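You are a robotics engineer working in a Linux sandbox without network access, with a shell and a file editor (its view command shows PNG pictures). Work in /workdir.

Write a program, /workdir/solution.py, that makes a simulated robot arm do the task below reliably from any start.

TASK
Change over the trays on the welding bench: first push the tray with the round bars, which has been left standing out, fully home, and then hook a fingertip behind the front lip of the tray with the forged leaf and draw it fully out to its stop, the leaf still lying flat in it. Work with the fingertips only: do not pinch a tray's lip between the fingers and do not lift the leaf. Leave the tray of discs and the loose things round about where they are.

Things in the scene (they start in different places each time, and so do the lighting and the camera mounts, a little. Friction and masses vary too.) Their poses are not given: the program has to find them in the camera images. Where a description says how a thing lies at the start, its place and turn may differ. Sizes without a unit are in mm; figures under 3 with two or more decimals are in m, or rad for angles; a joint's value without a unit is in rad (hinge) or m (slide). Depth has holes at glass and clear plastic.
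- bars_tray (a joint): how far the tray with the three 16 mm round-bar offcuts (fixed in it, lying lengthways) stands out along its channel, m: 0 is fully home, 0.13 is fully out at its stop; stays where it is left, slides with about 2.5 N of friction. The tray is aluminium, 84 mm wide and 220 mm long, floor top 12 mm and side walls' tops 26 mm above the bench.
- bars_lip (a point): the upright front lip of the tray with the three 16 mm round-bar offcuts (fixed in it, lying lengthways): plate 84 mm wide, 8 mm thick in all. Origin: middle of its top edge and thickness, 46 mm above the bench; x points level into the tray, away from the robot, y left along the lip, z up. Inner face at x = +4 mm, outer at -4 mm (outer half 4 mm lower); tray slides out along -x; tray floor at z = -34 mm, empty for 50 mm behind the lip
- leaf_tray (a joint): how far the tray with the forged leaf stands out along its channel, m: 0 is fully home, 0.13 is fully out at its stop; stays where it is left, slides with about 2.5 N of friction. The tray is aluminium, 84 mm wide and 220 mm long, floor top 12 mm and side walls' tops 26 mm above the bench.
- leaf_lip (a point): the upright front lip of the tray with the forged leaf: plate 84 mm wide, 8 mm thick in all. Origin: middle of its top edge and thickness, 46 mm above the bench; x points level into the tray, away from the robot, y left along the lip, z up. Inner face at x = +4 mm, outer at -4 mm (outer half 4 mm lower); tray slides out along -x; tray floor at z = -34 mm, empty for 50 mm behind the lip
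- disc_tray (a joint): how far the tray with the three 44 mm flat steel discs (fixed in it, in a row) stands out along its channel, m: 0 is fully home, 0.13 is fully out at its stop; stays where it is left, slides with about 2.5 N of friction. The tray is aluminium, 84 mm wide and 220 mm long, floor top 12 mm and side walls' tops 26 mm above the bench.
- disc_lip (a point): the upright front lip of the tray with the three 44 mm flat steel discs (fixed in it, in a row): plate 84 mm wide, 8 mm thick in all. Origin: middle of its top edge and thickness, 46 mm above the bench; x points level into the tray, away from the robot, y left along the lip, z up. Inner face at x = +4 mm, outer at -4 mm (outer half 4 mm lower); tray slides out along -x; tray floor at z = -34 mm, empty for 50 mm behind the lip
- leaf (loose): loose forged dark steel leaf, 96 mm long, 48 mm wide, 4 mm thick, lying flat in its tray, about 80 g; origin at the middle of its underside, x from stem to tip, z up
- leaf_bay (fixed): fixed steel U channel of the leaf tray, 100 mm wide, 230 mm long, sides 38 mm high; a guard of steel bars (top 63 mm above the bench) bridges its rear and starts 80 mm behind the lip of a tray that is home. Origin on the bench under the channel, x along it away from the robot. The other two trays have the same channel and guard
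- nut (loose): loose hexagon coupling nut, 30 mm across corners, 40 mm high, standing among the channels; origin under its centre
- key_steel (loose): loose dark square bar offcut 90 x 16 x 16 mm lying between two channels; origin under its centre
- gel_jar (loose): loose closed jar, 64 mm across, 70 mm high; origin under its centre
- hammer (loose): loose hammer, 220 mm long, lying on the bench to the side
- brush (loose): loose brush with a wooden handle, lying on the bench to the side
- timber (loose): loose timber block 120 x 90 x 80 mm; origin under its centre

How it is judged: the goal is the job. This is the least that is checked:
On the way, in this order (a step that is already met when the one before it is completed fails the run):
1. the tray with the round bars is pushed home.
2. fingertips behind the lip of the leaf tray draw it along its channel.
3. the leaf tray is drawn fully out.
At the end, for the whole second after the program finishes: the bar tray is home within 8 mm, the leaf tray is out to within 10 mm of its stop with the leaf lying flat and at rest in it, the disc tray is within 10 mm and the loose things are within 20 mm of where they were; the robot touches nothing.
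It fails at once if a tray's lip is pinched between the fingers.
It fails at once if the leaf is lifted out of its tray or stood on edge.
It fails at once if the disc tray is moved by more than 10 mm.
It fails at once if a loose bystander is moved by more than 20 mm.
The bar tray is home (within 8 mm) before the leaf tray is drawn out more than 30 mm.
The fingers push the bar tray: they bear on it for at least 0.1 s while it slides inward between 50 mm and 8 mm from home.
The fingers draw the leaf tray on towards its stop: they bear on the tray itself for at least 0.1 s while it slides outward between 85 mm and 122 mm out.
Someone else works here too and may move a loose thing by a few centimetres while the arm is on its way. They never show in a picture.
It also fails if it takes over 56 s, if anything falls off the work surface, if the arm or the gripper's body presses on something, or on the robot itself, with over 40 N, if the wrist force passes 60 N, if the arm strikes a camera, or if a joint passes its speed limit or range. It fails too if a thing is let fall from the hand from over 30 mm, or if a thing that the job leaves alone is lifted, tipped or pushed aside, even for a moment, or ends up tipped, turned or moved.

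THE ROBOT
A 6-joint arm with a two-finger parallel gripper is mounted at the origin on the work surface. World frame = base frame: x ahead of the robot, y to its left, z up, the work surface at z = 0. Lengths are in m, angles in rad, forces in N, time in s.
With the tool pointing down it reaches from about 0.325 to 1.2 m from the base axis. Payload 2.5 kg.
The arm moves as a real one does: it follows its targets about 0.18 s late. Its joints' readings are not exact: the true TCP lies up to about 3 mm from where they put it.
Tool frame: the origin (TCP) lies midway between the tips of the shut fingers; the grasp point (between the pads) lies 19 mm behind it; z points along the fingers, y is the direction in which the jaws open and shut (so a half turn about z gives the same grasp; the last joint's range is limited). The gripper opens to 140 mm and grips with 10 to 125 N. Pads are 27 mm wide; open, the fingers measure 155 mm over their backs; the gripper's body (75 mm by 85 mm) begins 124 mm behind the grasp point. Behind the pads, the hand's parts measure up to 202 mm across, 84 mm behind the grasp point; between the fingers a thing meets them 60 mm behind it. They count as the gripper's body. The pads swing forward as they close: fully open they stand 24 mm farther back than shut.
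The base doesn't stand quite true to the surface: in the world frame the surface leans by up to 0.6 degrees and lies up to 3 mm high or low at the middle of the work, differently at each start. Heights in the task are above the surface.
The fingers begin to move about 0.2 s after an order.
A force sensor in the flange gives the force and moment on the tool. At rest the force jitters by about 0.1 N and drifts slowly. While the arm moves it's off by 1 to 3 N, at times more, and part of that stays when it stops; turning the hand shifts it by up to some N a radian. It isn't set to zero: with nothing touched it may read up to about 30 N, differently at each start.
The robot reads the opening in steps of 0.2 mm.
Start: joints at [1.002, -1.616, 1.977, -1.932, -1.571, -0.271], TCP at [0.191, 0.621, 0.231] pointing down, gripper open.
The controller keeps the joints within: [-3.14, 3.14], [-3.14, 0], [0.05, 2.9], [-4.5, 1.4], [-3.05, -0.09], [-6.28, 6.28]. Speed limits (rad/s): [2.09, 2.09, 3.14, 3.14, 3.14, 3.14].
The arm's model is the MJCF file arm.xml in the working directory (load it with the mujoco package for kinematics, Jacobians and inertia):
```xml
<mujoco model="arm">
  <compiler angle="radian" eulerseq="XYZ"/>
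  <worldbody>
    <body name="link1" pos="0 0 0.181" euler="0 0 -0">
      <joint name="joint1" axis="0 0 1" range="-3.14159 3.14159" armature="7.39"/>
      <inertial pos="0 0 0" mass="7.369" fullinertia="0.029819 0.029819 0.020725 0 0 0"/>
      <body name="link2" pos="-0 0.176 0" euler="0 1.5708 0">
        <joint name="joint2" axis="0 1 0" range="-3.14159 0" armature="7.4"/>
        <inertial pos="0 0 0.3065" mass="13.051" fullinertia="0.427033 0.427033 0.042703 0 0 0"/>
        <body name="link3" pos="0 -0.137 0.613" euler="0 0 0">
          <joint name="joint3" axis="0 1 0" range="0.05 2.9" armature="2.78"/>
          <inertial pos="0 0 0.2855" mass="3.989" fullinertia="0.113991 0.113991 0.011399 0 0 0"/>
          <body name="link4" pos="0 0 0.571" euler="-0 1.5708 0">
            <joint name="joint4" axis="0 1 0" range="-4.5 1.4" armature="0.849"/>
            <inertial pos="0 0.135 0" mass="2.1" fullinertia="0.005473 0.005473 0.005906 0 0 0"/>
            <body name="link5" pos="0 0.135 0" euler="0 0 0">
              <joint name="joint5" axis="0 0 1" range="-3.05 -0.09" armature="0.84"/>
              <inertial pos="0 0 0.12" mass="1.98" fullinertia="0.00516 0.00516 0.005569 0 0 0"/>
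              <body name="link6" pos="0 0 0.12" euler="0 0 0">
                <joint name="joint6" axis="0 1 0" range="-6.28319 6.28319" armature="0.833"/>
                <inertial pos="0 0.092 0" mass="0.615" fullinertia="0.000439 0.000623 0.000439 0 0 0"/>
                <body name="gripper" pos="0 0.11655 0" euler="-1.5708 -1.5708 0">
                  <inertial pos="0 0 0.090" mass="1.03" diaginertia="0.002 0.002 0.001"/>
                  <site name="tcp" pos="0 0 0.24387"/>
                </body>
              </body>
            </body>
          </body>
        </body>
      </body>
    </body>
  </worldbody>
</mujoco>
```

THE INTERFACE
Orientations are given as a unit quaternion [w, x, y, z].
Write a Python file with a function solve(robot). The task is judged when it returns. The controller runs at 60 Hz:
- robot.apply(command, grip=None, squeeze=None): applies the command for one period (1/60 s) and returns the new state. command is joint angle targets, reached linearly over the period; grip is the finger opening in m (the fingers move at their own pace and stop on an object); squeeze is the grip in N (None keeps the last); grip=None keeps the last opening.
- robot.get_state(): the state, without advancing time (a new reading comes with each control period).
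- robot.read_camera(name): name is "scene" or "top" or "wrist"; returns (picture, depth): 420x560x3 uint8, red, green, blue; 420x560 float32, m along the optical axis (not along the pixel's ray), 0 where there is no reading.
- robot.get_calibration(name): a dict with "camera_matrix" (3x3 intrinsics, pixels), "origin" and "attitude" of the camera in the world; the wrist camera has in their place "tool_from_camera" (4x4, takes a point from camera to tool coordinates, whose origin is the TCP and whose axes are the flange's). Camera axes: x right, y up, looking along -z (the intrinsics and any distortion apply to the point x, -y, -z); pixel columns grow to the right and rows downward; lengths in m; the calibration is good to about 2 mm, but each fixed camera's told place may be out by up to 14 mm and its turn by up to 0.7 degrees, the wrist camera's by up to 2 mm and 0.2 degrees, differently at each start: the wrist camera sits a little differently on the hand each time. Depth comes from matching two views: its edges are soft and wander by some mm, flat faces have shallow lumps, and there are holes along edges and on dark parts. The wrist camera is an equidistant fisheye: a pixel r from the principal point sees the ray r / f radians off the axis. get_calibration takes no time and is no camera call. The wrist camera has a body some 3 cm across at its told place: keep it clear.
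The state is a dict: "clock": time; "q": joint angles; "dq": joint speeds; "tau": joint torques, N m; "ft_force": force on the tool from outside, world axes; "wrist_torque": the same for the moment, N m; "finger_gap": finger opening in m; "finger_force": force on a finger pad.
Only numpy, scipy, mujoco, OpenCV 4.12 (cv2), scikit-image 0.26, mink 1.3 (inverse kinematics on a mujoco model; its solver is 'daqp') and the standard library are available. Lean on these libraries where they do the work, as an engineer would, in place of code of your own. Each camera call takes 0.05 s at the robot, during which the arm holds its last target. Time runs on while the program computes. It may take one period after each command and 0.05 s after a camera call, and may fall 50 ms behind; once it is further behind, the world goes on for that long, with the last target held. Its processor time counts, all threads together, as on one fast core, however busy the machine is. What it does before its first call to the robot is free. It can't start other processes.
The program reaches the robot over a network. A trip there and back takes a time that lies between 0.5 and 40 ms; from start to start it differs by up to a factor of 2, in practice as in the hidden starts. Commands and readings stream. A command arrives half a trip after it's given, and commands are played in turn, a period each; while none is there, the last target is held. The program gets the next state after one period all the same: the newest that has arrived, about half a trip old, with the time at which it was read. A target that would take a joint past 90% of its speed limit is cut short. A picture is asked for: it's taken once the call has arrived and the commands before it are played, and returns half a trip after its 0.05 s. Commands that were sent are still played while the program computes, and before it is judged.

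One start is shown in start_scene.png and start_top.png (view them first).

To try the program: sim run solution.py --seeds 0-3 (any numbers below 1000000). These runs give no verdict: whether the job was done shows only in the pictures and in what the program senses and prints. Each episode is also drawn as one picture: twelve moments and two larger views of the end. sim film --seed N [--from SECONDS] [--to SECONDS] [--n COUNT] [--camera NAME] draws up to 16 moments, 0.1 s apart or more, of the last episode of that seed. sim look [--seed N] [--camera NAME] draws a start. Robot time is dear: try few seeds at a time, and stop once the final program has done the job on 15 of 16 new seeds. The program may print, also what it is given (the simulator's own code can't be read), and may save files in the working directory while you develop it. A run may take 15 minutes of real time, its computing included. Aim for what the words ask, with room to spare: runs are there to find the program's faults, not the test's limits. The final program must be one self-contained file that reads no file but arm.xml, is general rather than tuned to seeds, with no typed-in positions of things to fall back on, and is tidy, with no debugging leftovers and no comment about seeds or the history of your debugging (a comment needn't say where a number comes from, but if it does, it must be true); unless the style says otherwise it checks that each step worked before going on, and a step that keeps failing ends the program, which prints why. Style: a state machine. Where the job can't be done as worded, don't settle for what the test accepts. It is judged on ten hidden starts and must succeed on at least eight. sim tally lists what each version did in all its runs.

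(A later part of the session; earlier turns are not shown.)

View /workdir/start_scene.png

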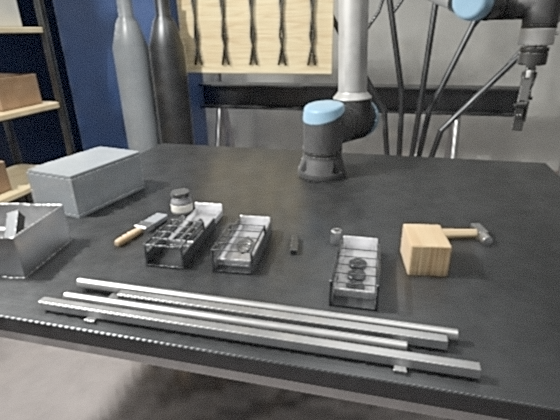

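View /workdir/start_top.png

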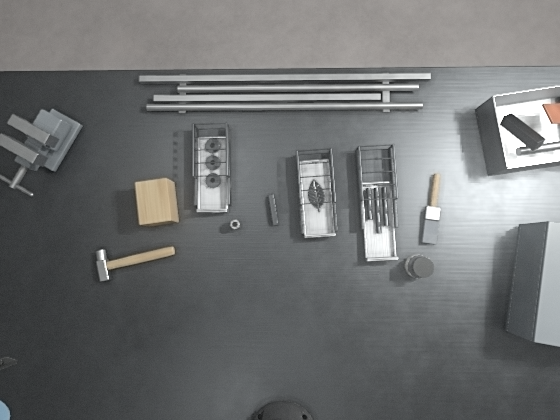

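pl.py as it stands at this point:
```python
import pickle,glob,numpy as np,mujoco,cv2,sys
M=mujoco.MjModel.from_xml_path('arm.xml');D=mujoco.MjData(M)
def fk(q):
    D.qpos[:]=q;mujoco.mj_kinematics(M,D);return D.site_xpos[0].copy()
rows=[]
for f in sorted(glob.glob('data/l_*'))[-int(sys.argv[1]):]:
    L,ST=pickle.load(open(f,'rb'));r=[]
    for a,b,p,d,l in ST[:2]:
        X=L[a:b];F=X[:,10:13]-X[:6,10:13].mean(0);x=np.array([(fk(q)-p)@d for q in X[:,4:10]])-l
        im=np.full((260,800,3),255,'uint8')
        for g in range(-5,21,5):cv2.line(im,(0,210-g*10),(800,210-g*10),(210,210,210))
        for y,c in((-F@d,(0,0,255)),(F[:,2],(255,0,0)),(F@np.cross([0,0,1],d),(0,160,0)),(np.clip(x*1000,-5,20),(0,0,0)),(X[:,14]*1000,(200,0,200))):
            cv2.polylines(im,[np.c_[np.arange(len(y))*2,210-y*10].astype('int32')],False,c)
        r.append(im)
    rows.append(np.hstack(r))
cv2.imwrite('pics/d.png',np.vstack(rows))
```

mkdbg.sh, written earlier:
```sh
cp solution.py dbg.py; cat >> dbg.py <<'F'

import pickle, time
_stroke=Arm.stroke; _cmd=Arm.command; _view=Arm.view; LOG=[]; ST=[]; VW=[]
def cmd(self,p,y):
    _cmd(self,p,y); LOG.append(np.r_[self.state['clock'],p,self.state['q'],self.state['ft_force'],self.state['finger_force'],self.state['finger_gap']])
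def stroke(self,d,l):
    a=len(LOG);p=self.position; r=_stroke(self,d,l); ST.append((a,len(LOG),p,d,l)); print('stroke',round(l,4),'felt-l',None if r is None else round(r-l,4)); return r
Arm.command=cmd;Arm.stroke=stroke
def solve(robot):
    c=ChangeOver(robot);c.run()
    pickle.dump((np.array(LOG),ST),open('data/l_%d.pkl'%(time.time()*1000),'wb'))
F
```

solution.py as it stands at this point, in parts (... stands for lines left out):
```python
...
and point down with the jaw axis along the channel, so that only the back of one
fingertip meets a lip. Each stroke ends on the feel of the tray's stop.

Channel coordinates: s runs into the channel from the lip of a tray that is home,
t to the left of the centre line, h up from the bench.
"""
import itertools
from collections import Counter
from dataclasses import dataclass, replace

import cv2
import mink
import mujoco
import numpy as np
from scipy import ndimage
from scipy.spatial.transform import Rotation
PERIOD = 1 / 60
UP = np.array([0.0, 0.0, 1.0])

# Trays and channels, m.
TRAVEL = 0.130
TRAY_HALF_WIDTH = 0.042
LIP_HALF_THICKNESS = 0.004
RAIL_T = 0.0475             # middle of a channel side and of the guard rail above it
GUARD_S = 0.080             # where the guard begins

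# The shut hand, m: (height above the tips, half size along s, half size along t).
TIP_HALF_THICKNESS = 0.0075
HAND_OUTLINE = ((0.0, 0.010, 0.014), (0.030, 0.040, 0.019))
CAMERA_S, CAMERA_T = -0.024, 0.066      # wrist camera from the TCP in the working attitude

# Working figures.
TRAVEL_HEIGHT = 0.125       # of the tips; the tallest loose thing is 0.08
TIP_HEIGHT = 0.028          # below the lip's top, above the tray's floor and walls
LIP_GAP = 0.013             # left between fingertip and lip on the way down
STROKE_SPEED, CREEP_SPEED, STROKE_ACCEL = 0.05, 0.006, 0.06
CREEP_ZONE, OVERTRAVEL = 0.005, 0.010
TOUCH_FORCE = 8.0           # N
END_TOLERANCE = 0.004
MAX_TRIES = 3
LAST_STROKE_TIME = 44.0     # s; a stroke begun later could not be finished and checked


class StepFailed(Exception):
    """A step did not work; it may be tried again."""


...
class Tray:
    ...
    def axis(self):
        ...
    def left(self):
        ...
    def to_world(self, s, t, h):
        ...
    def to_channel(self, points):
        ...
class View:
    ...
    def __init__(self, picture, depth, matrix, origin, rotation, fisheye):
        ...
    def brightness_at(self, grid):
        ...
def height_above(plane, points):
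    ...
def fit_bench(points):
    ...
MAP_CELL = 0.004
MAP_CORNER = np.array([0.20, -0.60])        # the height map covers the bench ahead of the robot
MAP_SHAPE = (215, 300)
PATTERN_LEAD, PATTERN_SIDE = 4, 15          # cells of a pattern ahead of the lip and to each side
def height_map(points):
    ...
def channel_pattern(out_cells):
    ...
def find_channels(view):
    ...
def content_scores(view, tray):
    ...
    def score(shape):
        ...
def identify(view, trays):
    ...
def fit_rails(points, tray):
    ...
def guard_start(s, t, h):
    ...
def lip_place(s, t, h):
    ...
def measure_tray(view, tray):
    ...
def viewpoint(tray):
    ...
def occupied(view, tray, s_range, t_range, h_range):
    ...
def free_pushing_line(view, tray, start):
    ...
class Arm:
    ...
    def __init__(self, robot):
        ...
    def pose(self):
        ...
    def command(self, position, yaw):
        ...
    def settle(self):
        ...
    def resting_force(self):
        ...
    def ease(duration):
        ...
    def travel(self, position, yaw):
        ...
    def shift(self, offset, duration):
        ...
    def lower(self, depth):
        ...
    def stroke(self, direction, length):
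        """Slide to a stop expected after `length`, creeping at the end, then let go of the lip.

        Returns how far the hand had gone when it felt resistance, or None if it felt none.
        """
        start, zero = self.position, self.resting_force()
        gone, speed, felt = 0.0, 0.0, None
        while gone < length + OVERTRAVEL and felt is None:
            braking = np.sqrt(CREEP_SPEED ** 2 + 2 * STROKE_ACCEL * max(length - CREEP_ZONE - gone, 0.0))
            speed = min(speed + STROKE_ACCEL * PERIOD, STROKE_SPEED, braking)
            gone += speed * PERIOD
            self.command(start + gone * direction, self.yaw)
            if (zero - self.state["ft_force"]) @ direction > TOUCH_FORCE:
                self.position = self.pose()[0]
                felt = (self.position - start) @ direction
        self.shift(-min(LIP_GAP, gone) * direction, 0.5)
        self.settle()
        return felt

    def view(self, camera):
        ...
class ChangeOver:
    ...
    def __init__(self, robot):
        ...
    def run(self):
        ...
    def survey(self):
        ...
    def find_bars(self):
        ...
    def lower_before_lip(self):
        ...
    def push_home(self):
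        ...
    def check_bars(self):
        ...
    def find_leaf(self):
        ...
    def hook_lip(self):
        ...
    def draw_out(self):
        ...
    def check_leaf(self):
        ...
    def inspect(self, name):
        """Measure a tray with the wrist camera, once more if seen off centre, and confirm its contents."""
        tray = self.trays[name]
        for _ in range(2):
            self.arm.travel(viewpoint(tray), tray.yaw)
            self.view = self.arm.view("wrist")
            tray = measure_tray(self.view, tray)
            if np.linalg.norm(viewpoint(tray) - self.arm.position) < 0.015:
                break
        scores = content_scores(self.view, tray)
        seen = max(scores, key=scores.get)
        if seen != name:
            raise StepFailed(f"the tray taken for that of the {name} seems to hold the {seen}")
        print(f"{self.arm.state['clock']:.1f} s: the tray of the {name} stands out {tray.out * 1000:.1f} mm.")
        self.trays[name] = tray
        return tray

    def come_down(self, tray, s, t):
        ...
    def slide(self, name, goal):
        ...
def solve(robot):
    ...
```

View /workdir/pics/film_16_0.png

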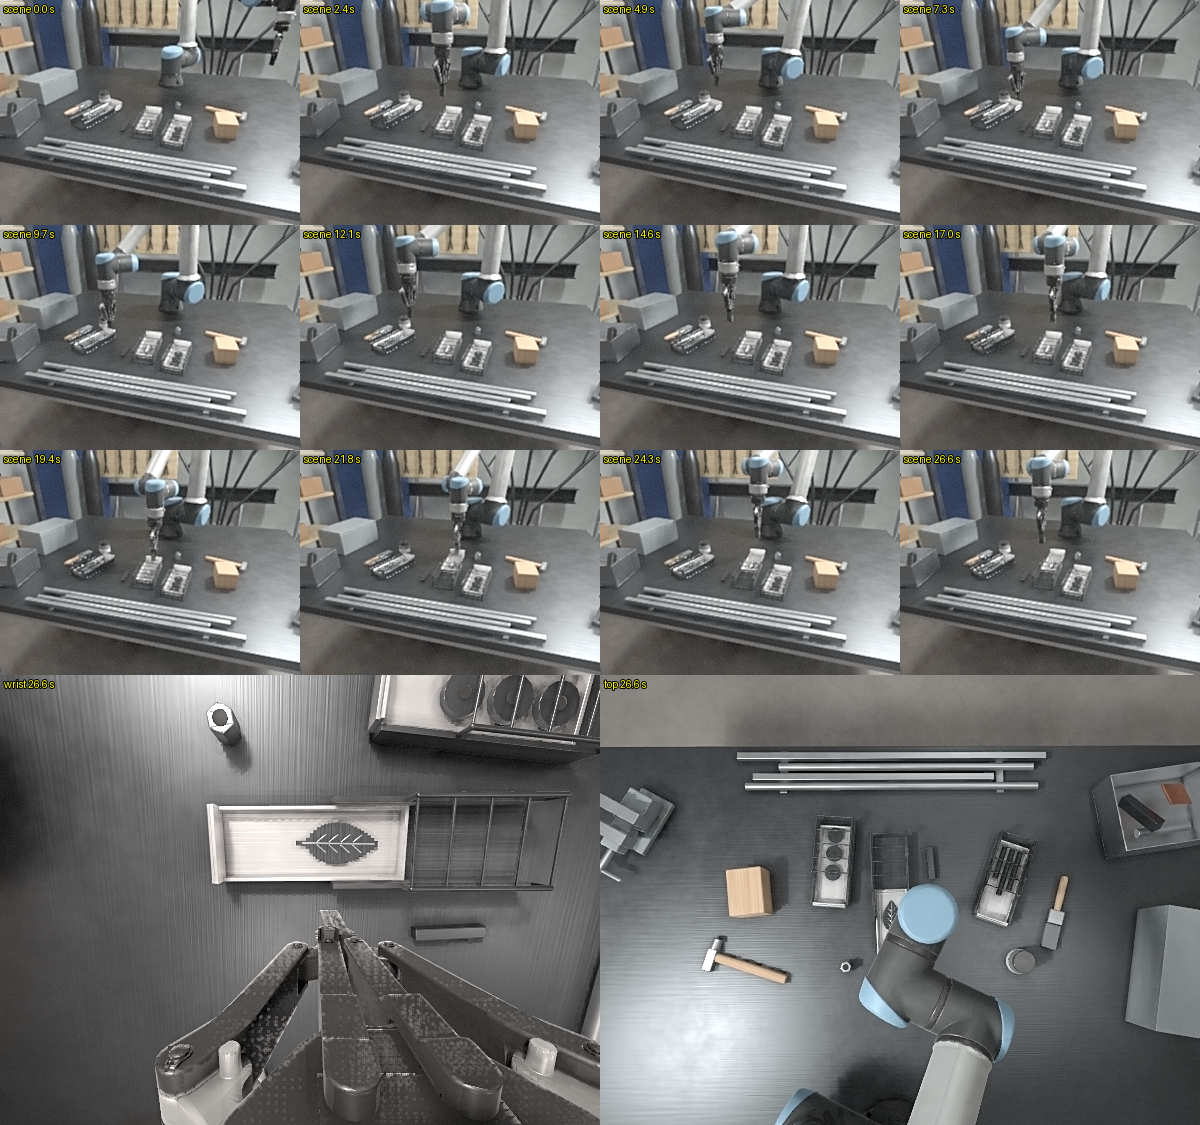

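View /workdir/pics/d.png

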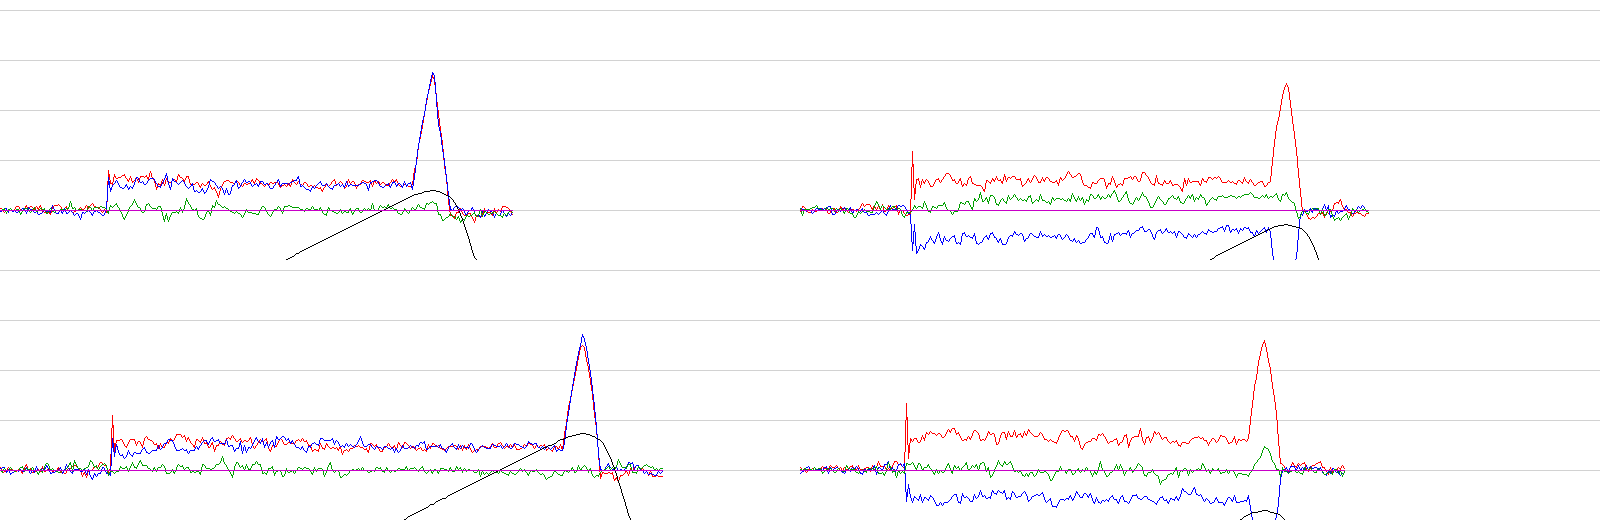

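```bash
cd /workdir; python - <<'E'
s=open('solution.py').read()
def rep(a,b):
    global s
    assert s.count(a)==1,a
    s=s.replace(a,b)
rep("GUARD_S = 0.080             # where the guard begins\n","GUARD_S = 0.0773            # where the guard begins in the wrist camera's depth\n")
rep('''STROKE_SPEED, CREEP_SPEED, STROKE_ACCEL = 0.05, 0.006, 0.06
CREEP_ZONE, OVERTRAVEL = 0.005, 0.010
TOUCH_FORCE = 8.0           # N
''','''MEETING_SPEED, STROKE_SPEED, CREEP_SPEED, STROKE_ACCEL = 0.018, 0.05, 0.005, 0.06
CREEP_ZONE = 0.005          # allowance for a lip or a stop being off its measured place
OVERTRAVEL = 0.010          # how far from its expected place a stop is still accepted
TOUCH_FORCE = 7.5           # N
''')
rep('''        gone, speed, felt = 0.0, 0.0, None
''','''        gone, speed, felt = 0.0, 0.0, None
        resistance = deque([0.0], maxlen=3)
''')
rep('''            speed = min(speed + STROKE_ACCEL * PERIOD, STROKE_SPEED, braking)
''','''            cruise = MEETING_SPEED if gone < LIP_GAP + CREEP_ZONE else STROKE_SPEED
            speed = min(speed + STROKE_ACCEL * PERIOD, cruise, braking)
''')
rep('''            if (zero - self.state["ft_force"]) @ direction > TOUCH_FORCE:
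''','''            resistance.append((zero - self.state["ft_force"]) @ direction)
            if np.median(resistance) > TOUCH_FORCE:
''')
rep("import Counter","import Counter, deque")
rep("Slide to a stop expected after `length`, creeping at the end, then let go of the lip.","Meet the lip gently, slide to a stop expected after `length`, then let go of the lip.")
rep("        if seen != name:","        if scores[seen] > scores[name] + 0.1:")
rep("LAST_STROKE_TIME = 44.0","LAST_STROKE_TIME = 42.0")
open('solution.py','w').write(s)
s=open('mkdbg.sh').read()
s=s.replace("c=ChangeOver(robot);c.run()","c=ChangeOver(robot);p0,y0=c.arm.position,c.arm.yaw;a=robot.read_camera('top')[0];c.run();c.arm.travel(p0,y0);b=robot.read_camera('top')[0];cv2.imwrite('data/ba_%d.png'%(time.time()*1000),np.hstack([a,b,cv2.absdiff(a,b)*2])[90:330,:,::-1])")
open('mkdbg.sh','w').write(s)
E
sh mkdbg.sh; sim run dbg.py --seeds 2-5 | grep -v drawn; python pl.py 4; python -c "
import cv2,glob,numpy as np
cv2.imwrite('pics/m.png',np.vstack([cv2.imread(f) for f in sorted(glob.glob('data/ba*'))[-4:]]))"
```

View /workdir/pics/m.png

View /workdir/pics/d.png

```text
seed 2: ran (33.22 s, 0.63 s of it while the program computed)
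  peaks (forces smoothed over 0.04 s; joint_speed as a share of its limit): {'wrist_N': 15.9, 'joint_speed': 0.56}
  printed:
    3.7 s: the tray of the bars stands out 105.3 mm.
    stroke 0.1183 felt-l -0.0024
    14.5 s: the tray of the bars stands out 1.0 mm.
    17.4 s: the tray of the leaf stands out 13.3 mm.
    stroke 0.1297 felt-l 0.0016
    29.1 s: the tray of the leaf stands out 131.5 mm.
    Done: the bar tray is home and the leaf tray is out with the leaf flat in it.
seed 3: ran (32.18 s, 0.62 s of it while the program computed)
  peaks (forces smoothed over 0.04 s; joint_speed as a share of its limit): {'wrist_N': 19.9, 'joint_speed': 0.55}
  printed:
    3.5 s: the tray of the bars stands out 97.4 mm.
    stroke 0.1104 felt-l 0.0003
    14.7 s: the tray of the bars stands out -0.7 mm.
    16.3 s: the tray of the leaf stands out 22.5 mm.
    stroke 0.1205 felt-l 0.0011
    27.8 s: the tray of the leaf stands out 130.7 mm.
    Done: the bar tray is home and the leaf tray is out with the leaf flat in it.
seed 4: ran (30.24 s, 0.57 s of it while the program computed)
  peaks (forces smoothed over 0.04 s; joint_speed as a share of its limit): {'wrist_N': 15.28, 'joint_speed': 0.54}
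  printed:
    2.7 s: the tray of the bars stands out 112.4 mm.
    stroke 0.1254 felt-l -0.0013
    13.8 s: the tray of the bars stands out 0.2 mm.
    15.3 s: the tray of the leaf stands out 30.0 mm.
    stroke 0.113 felt-l 0.0006
    26.4 s: the tray of the leaf stands out 128.6 mm.
    Done: the bar tray is home and the leaf tray is out with the leaf flat in it.
seed 5: ran (31.85 s, 0.58 s of it while the program computed)
  peaks (forces smoothed over 0.04 s; joint_speed as a share of its limit): {'wrist_N': 15.97, 'joint_speed': 0.6}
  printed:
    3.6 s: the tray of the bars stands out 123.8 mm.
    stroke 0.1368 felt-l -0.0019
    14.9 s: the tray of the bars stands out 0.3 mm.
    17.0 s: the tray of the leaf stands out 26.7 mm.
    stroke 0.1163 felt-l 0.0012
    28.3 s: the tray of the leaf stands out 129.4 mm.
    Done: the bar tray is home and the leaf tray is out with the leaf flat in it.
4 run
```

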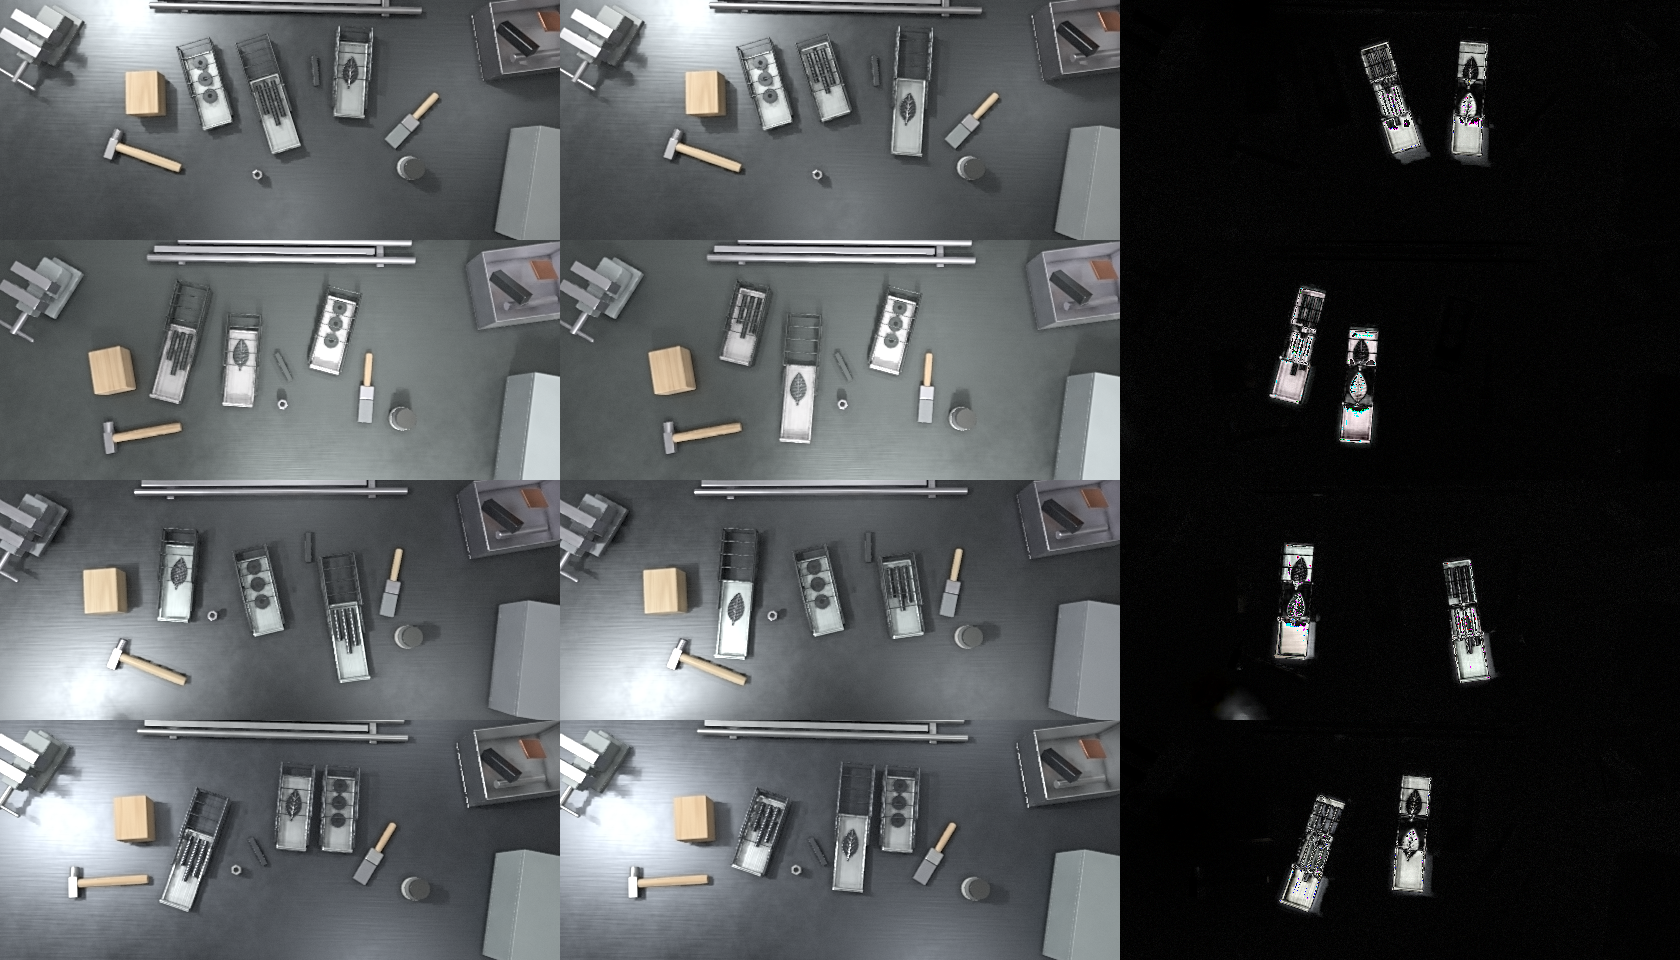

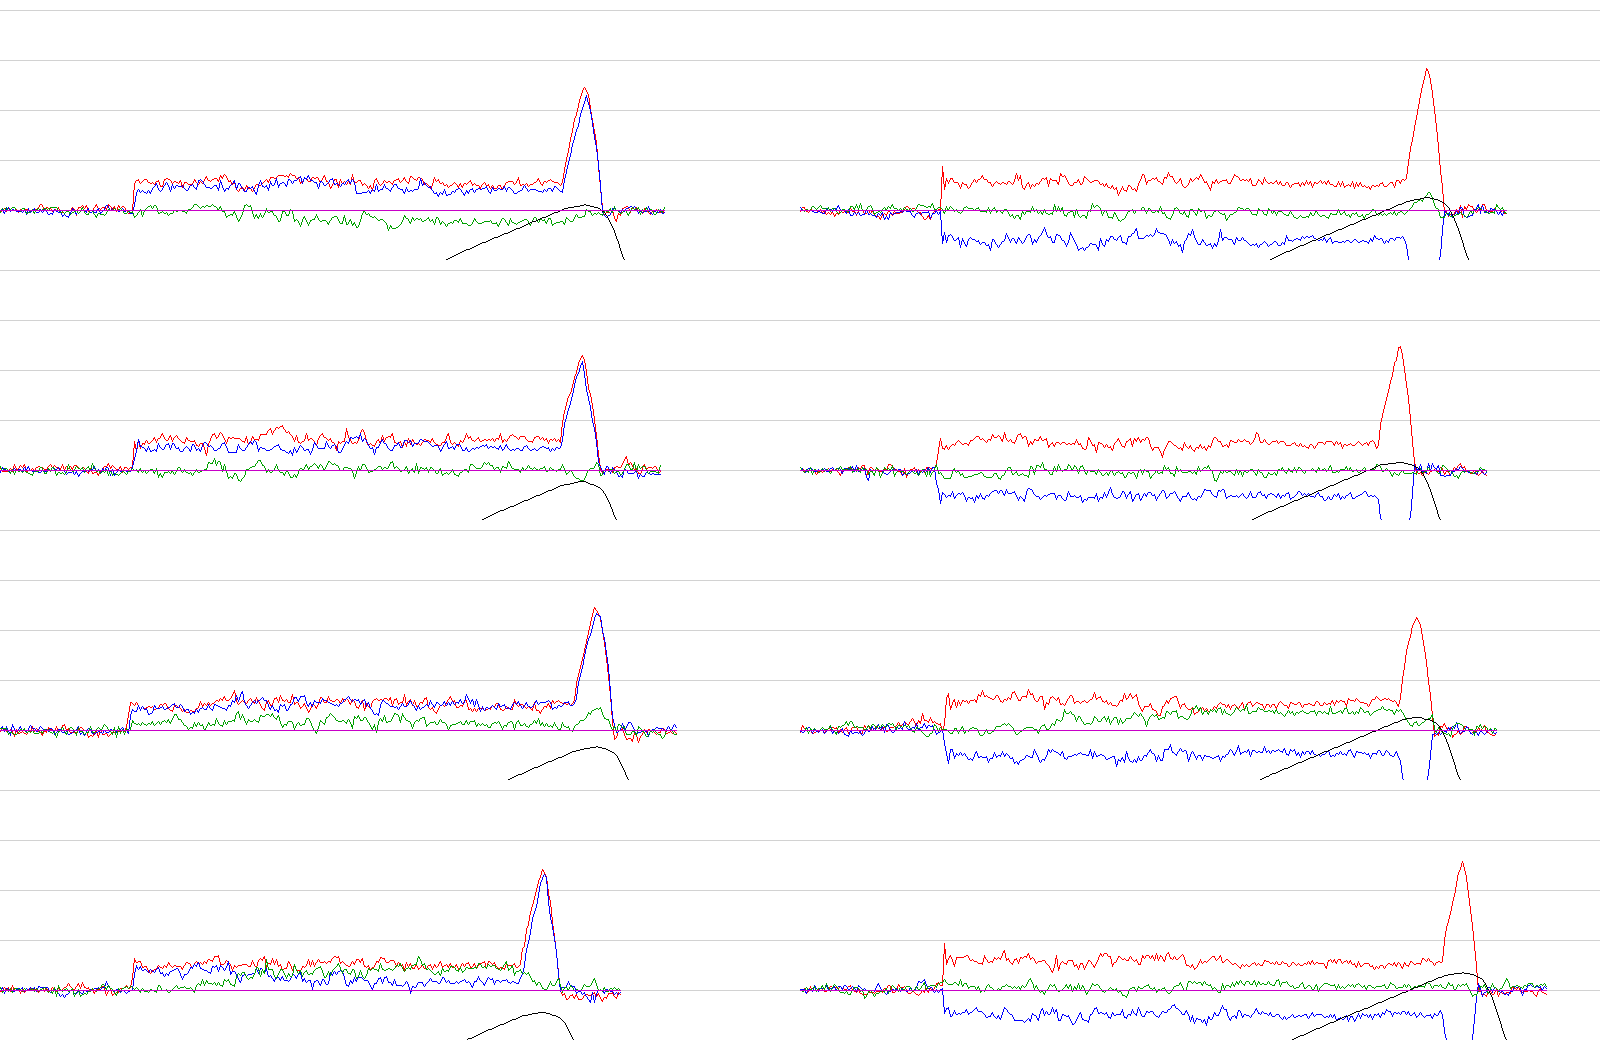

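```bash
cd /workdir; for s in $(seq 10 39); do sim look --seed $s --camera top >/dev/null; done; python -c "
import cv2,numpy as np
I=[cv2.putText(cv2.imread('pics/look_%d.png'%s)[115:325,80:480].copy(),str(s),(3,15),0,.5,(0,255,255)) for s in range(10,40)]
cv2.imwrite('pics/m.png',np.vstack([np.hstack(I[i:i+5]) for i in range(0,30,5)]))"
```

View /workdir/pics/m.png

```text
[ WARN:0@0.163] global loadsave.cpp:275 findDecoder imread_('pics/look_35.png'): can't open/read file: check file path/integrity
Traceback (most recent call last):
  File "<string>", line 3, in <module>
    I=[cv2.putText(cv2.imread('pics/look_%d.png'%s)[115:325,80:480].copy(),str(s),(3,15),0,.5,(0,255,255)) for s in range(10,40)]
                   ~~~~~~~~~~~~~~~~~~~~~~~~~~~~~~~~^^^^^^^^^^^^^^^^
TypeError: 'NoneType' object is not subscriptable
```

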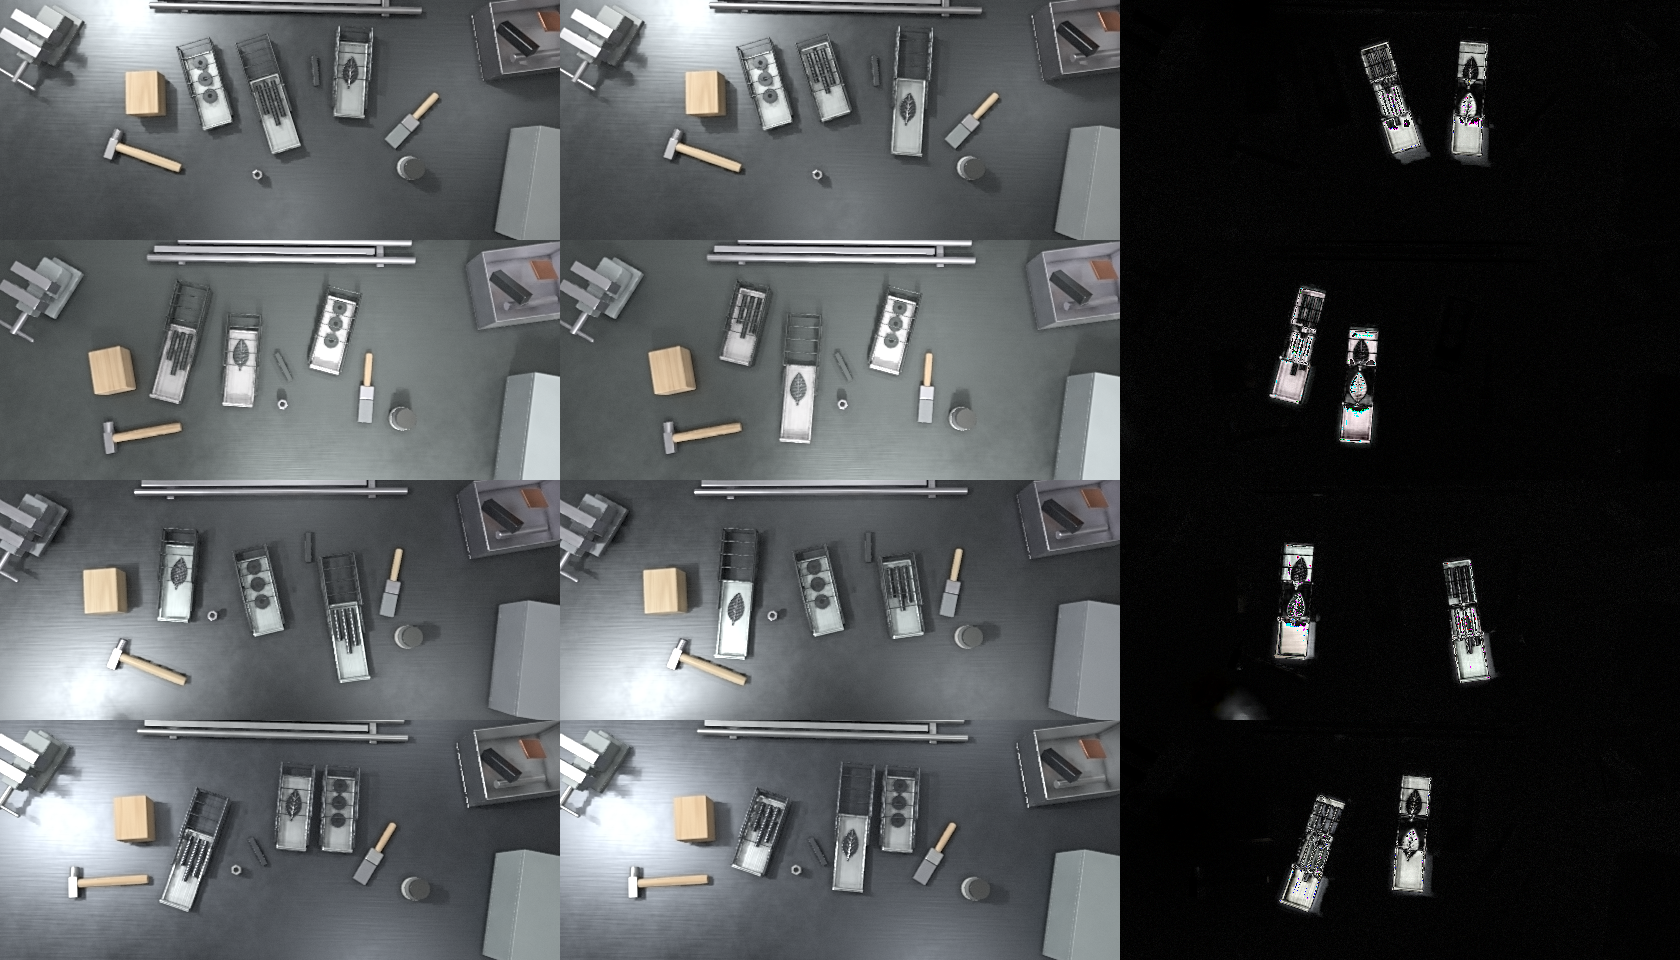

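```bash
cd /workdir; ls pics | tr '\n' ' '; sim look --seed 35 --camera top; python -c "
import cv2,numpy as np,os
S=[s for s in range(10,40) if os.path.exists('pics/look_%d.png'%s)]
I=[cv2.putText(cv2.imread('pics/look_%d.png'%s)[115:325,80:480].copy(),str(s),(3,15),0,.5,(0,255,255)) for s in S]
I+=[I[0]*0]*(-len(I)%5)
cv2.imwrite('pics/m.png',np.vstack([np.hstack(I[i:i+5]) for i in range(0,len(I),5)]))"
```

View /workdir/pics/m.png

```text
d.png film_14_0.png film_14_1.png film_14_2.png film_14_3.png film_16_0.png film_16_1.png film_20_2.png film_20_3.png film_20_4.png film_20_5.png look_1.png look_10.png look_11.png look_12.png look_13.png look_14.png look_15.png look_16.png look_17.png look_18.png look_19.png look_2.png look_20.png look_21.png look_22.png look_23.png look_24.png look_25.png look_26.png look_27.png look_28.png look_29.png look_3.png look_30.png look_31.png look_32.png look_33.png look_34.png look_4.png look_5.png look_6.png look_7.png look_8.png look_9.png m.png picture: /workdir/pics/look_35.png
```

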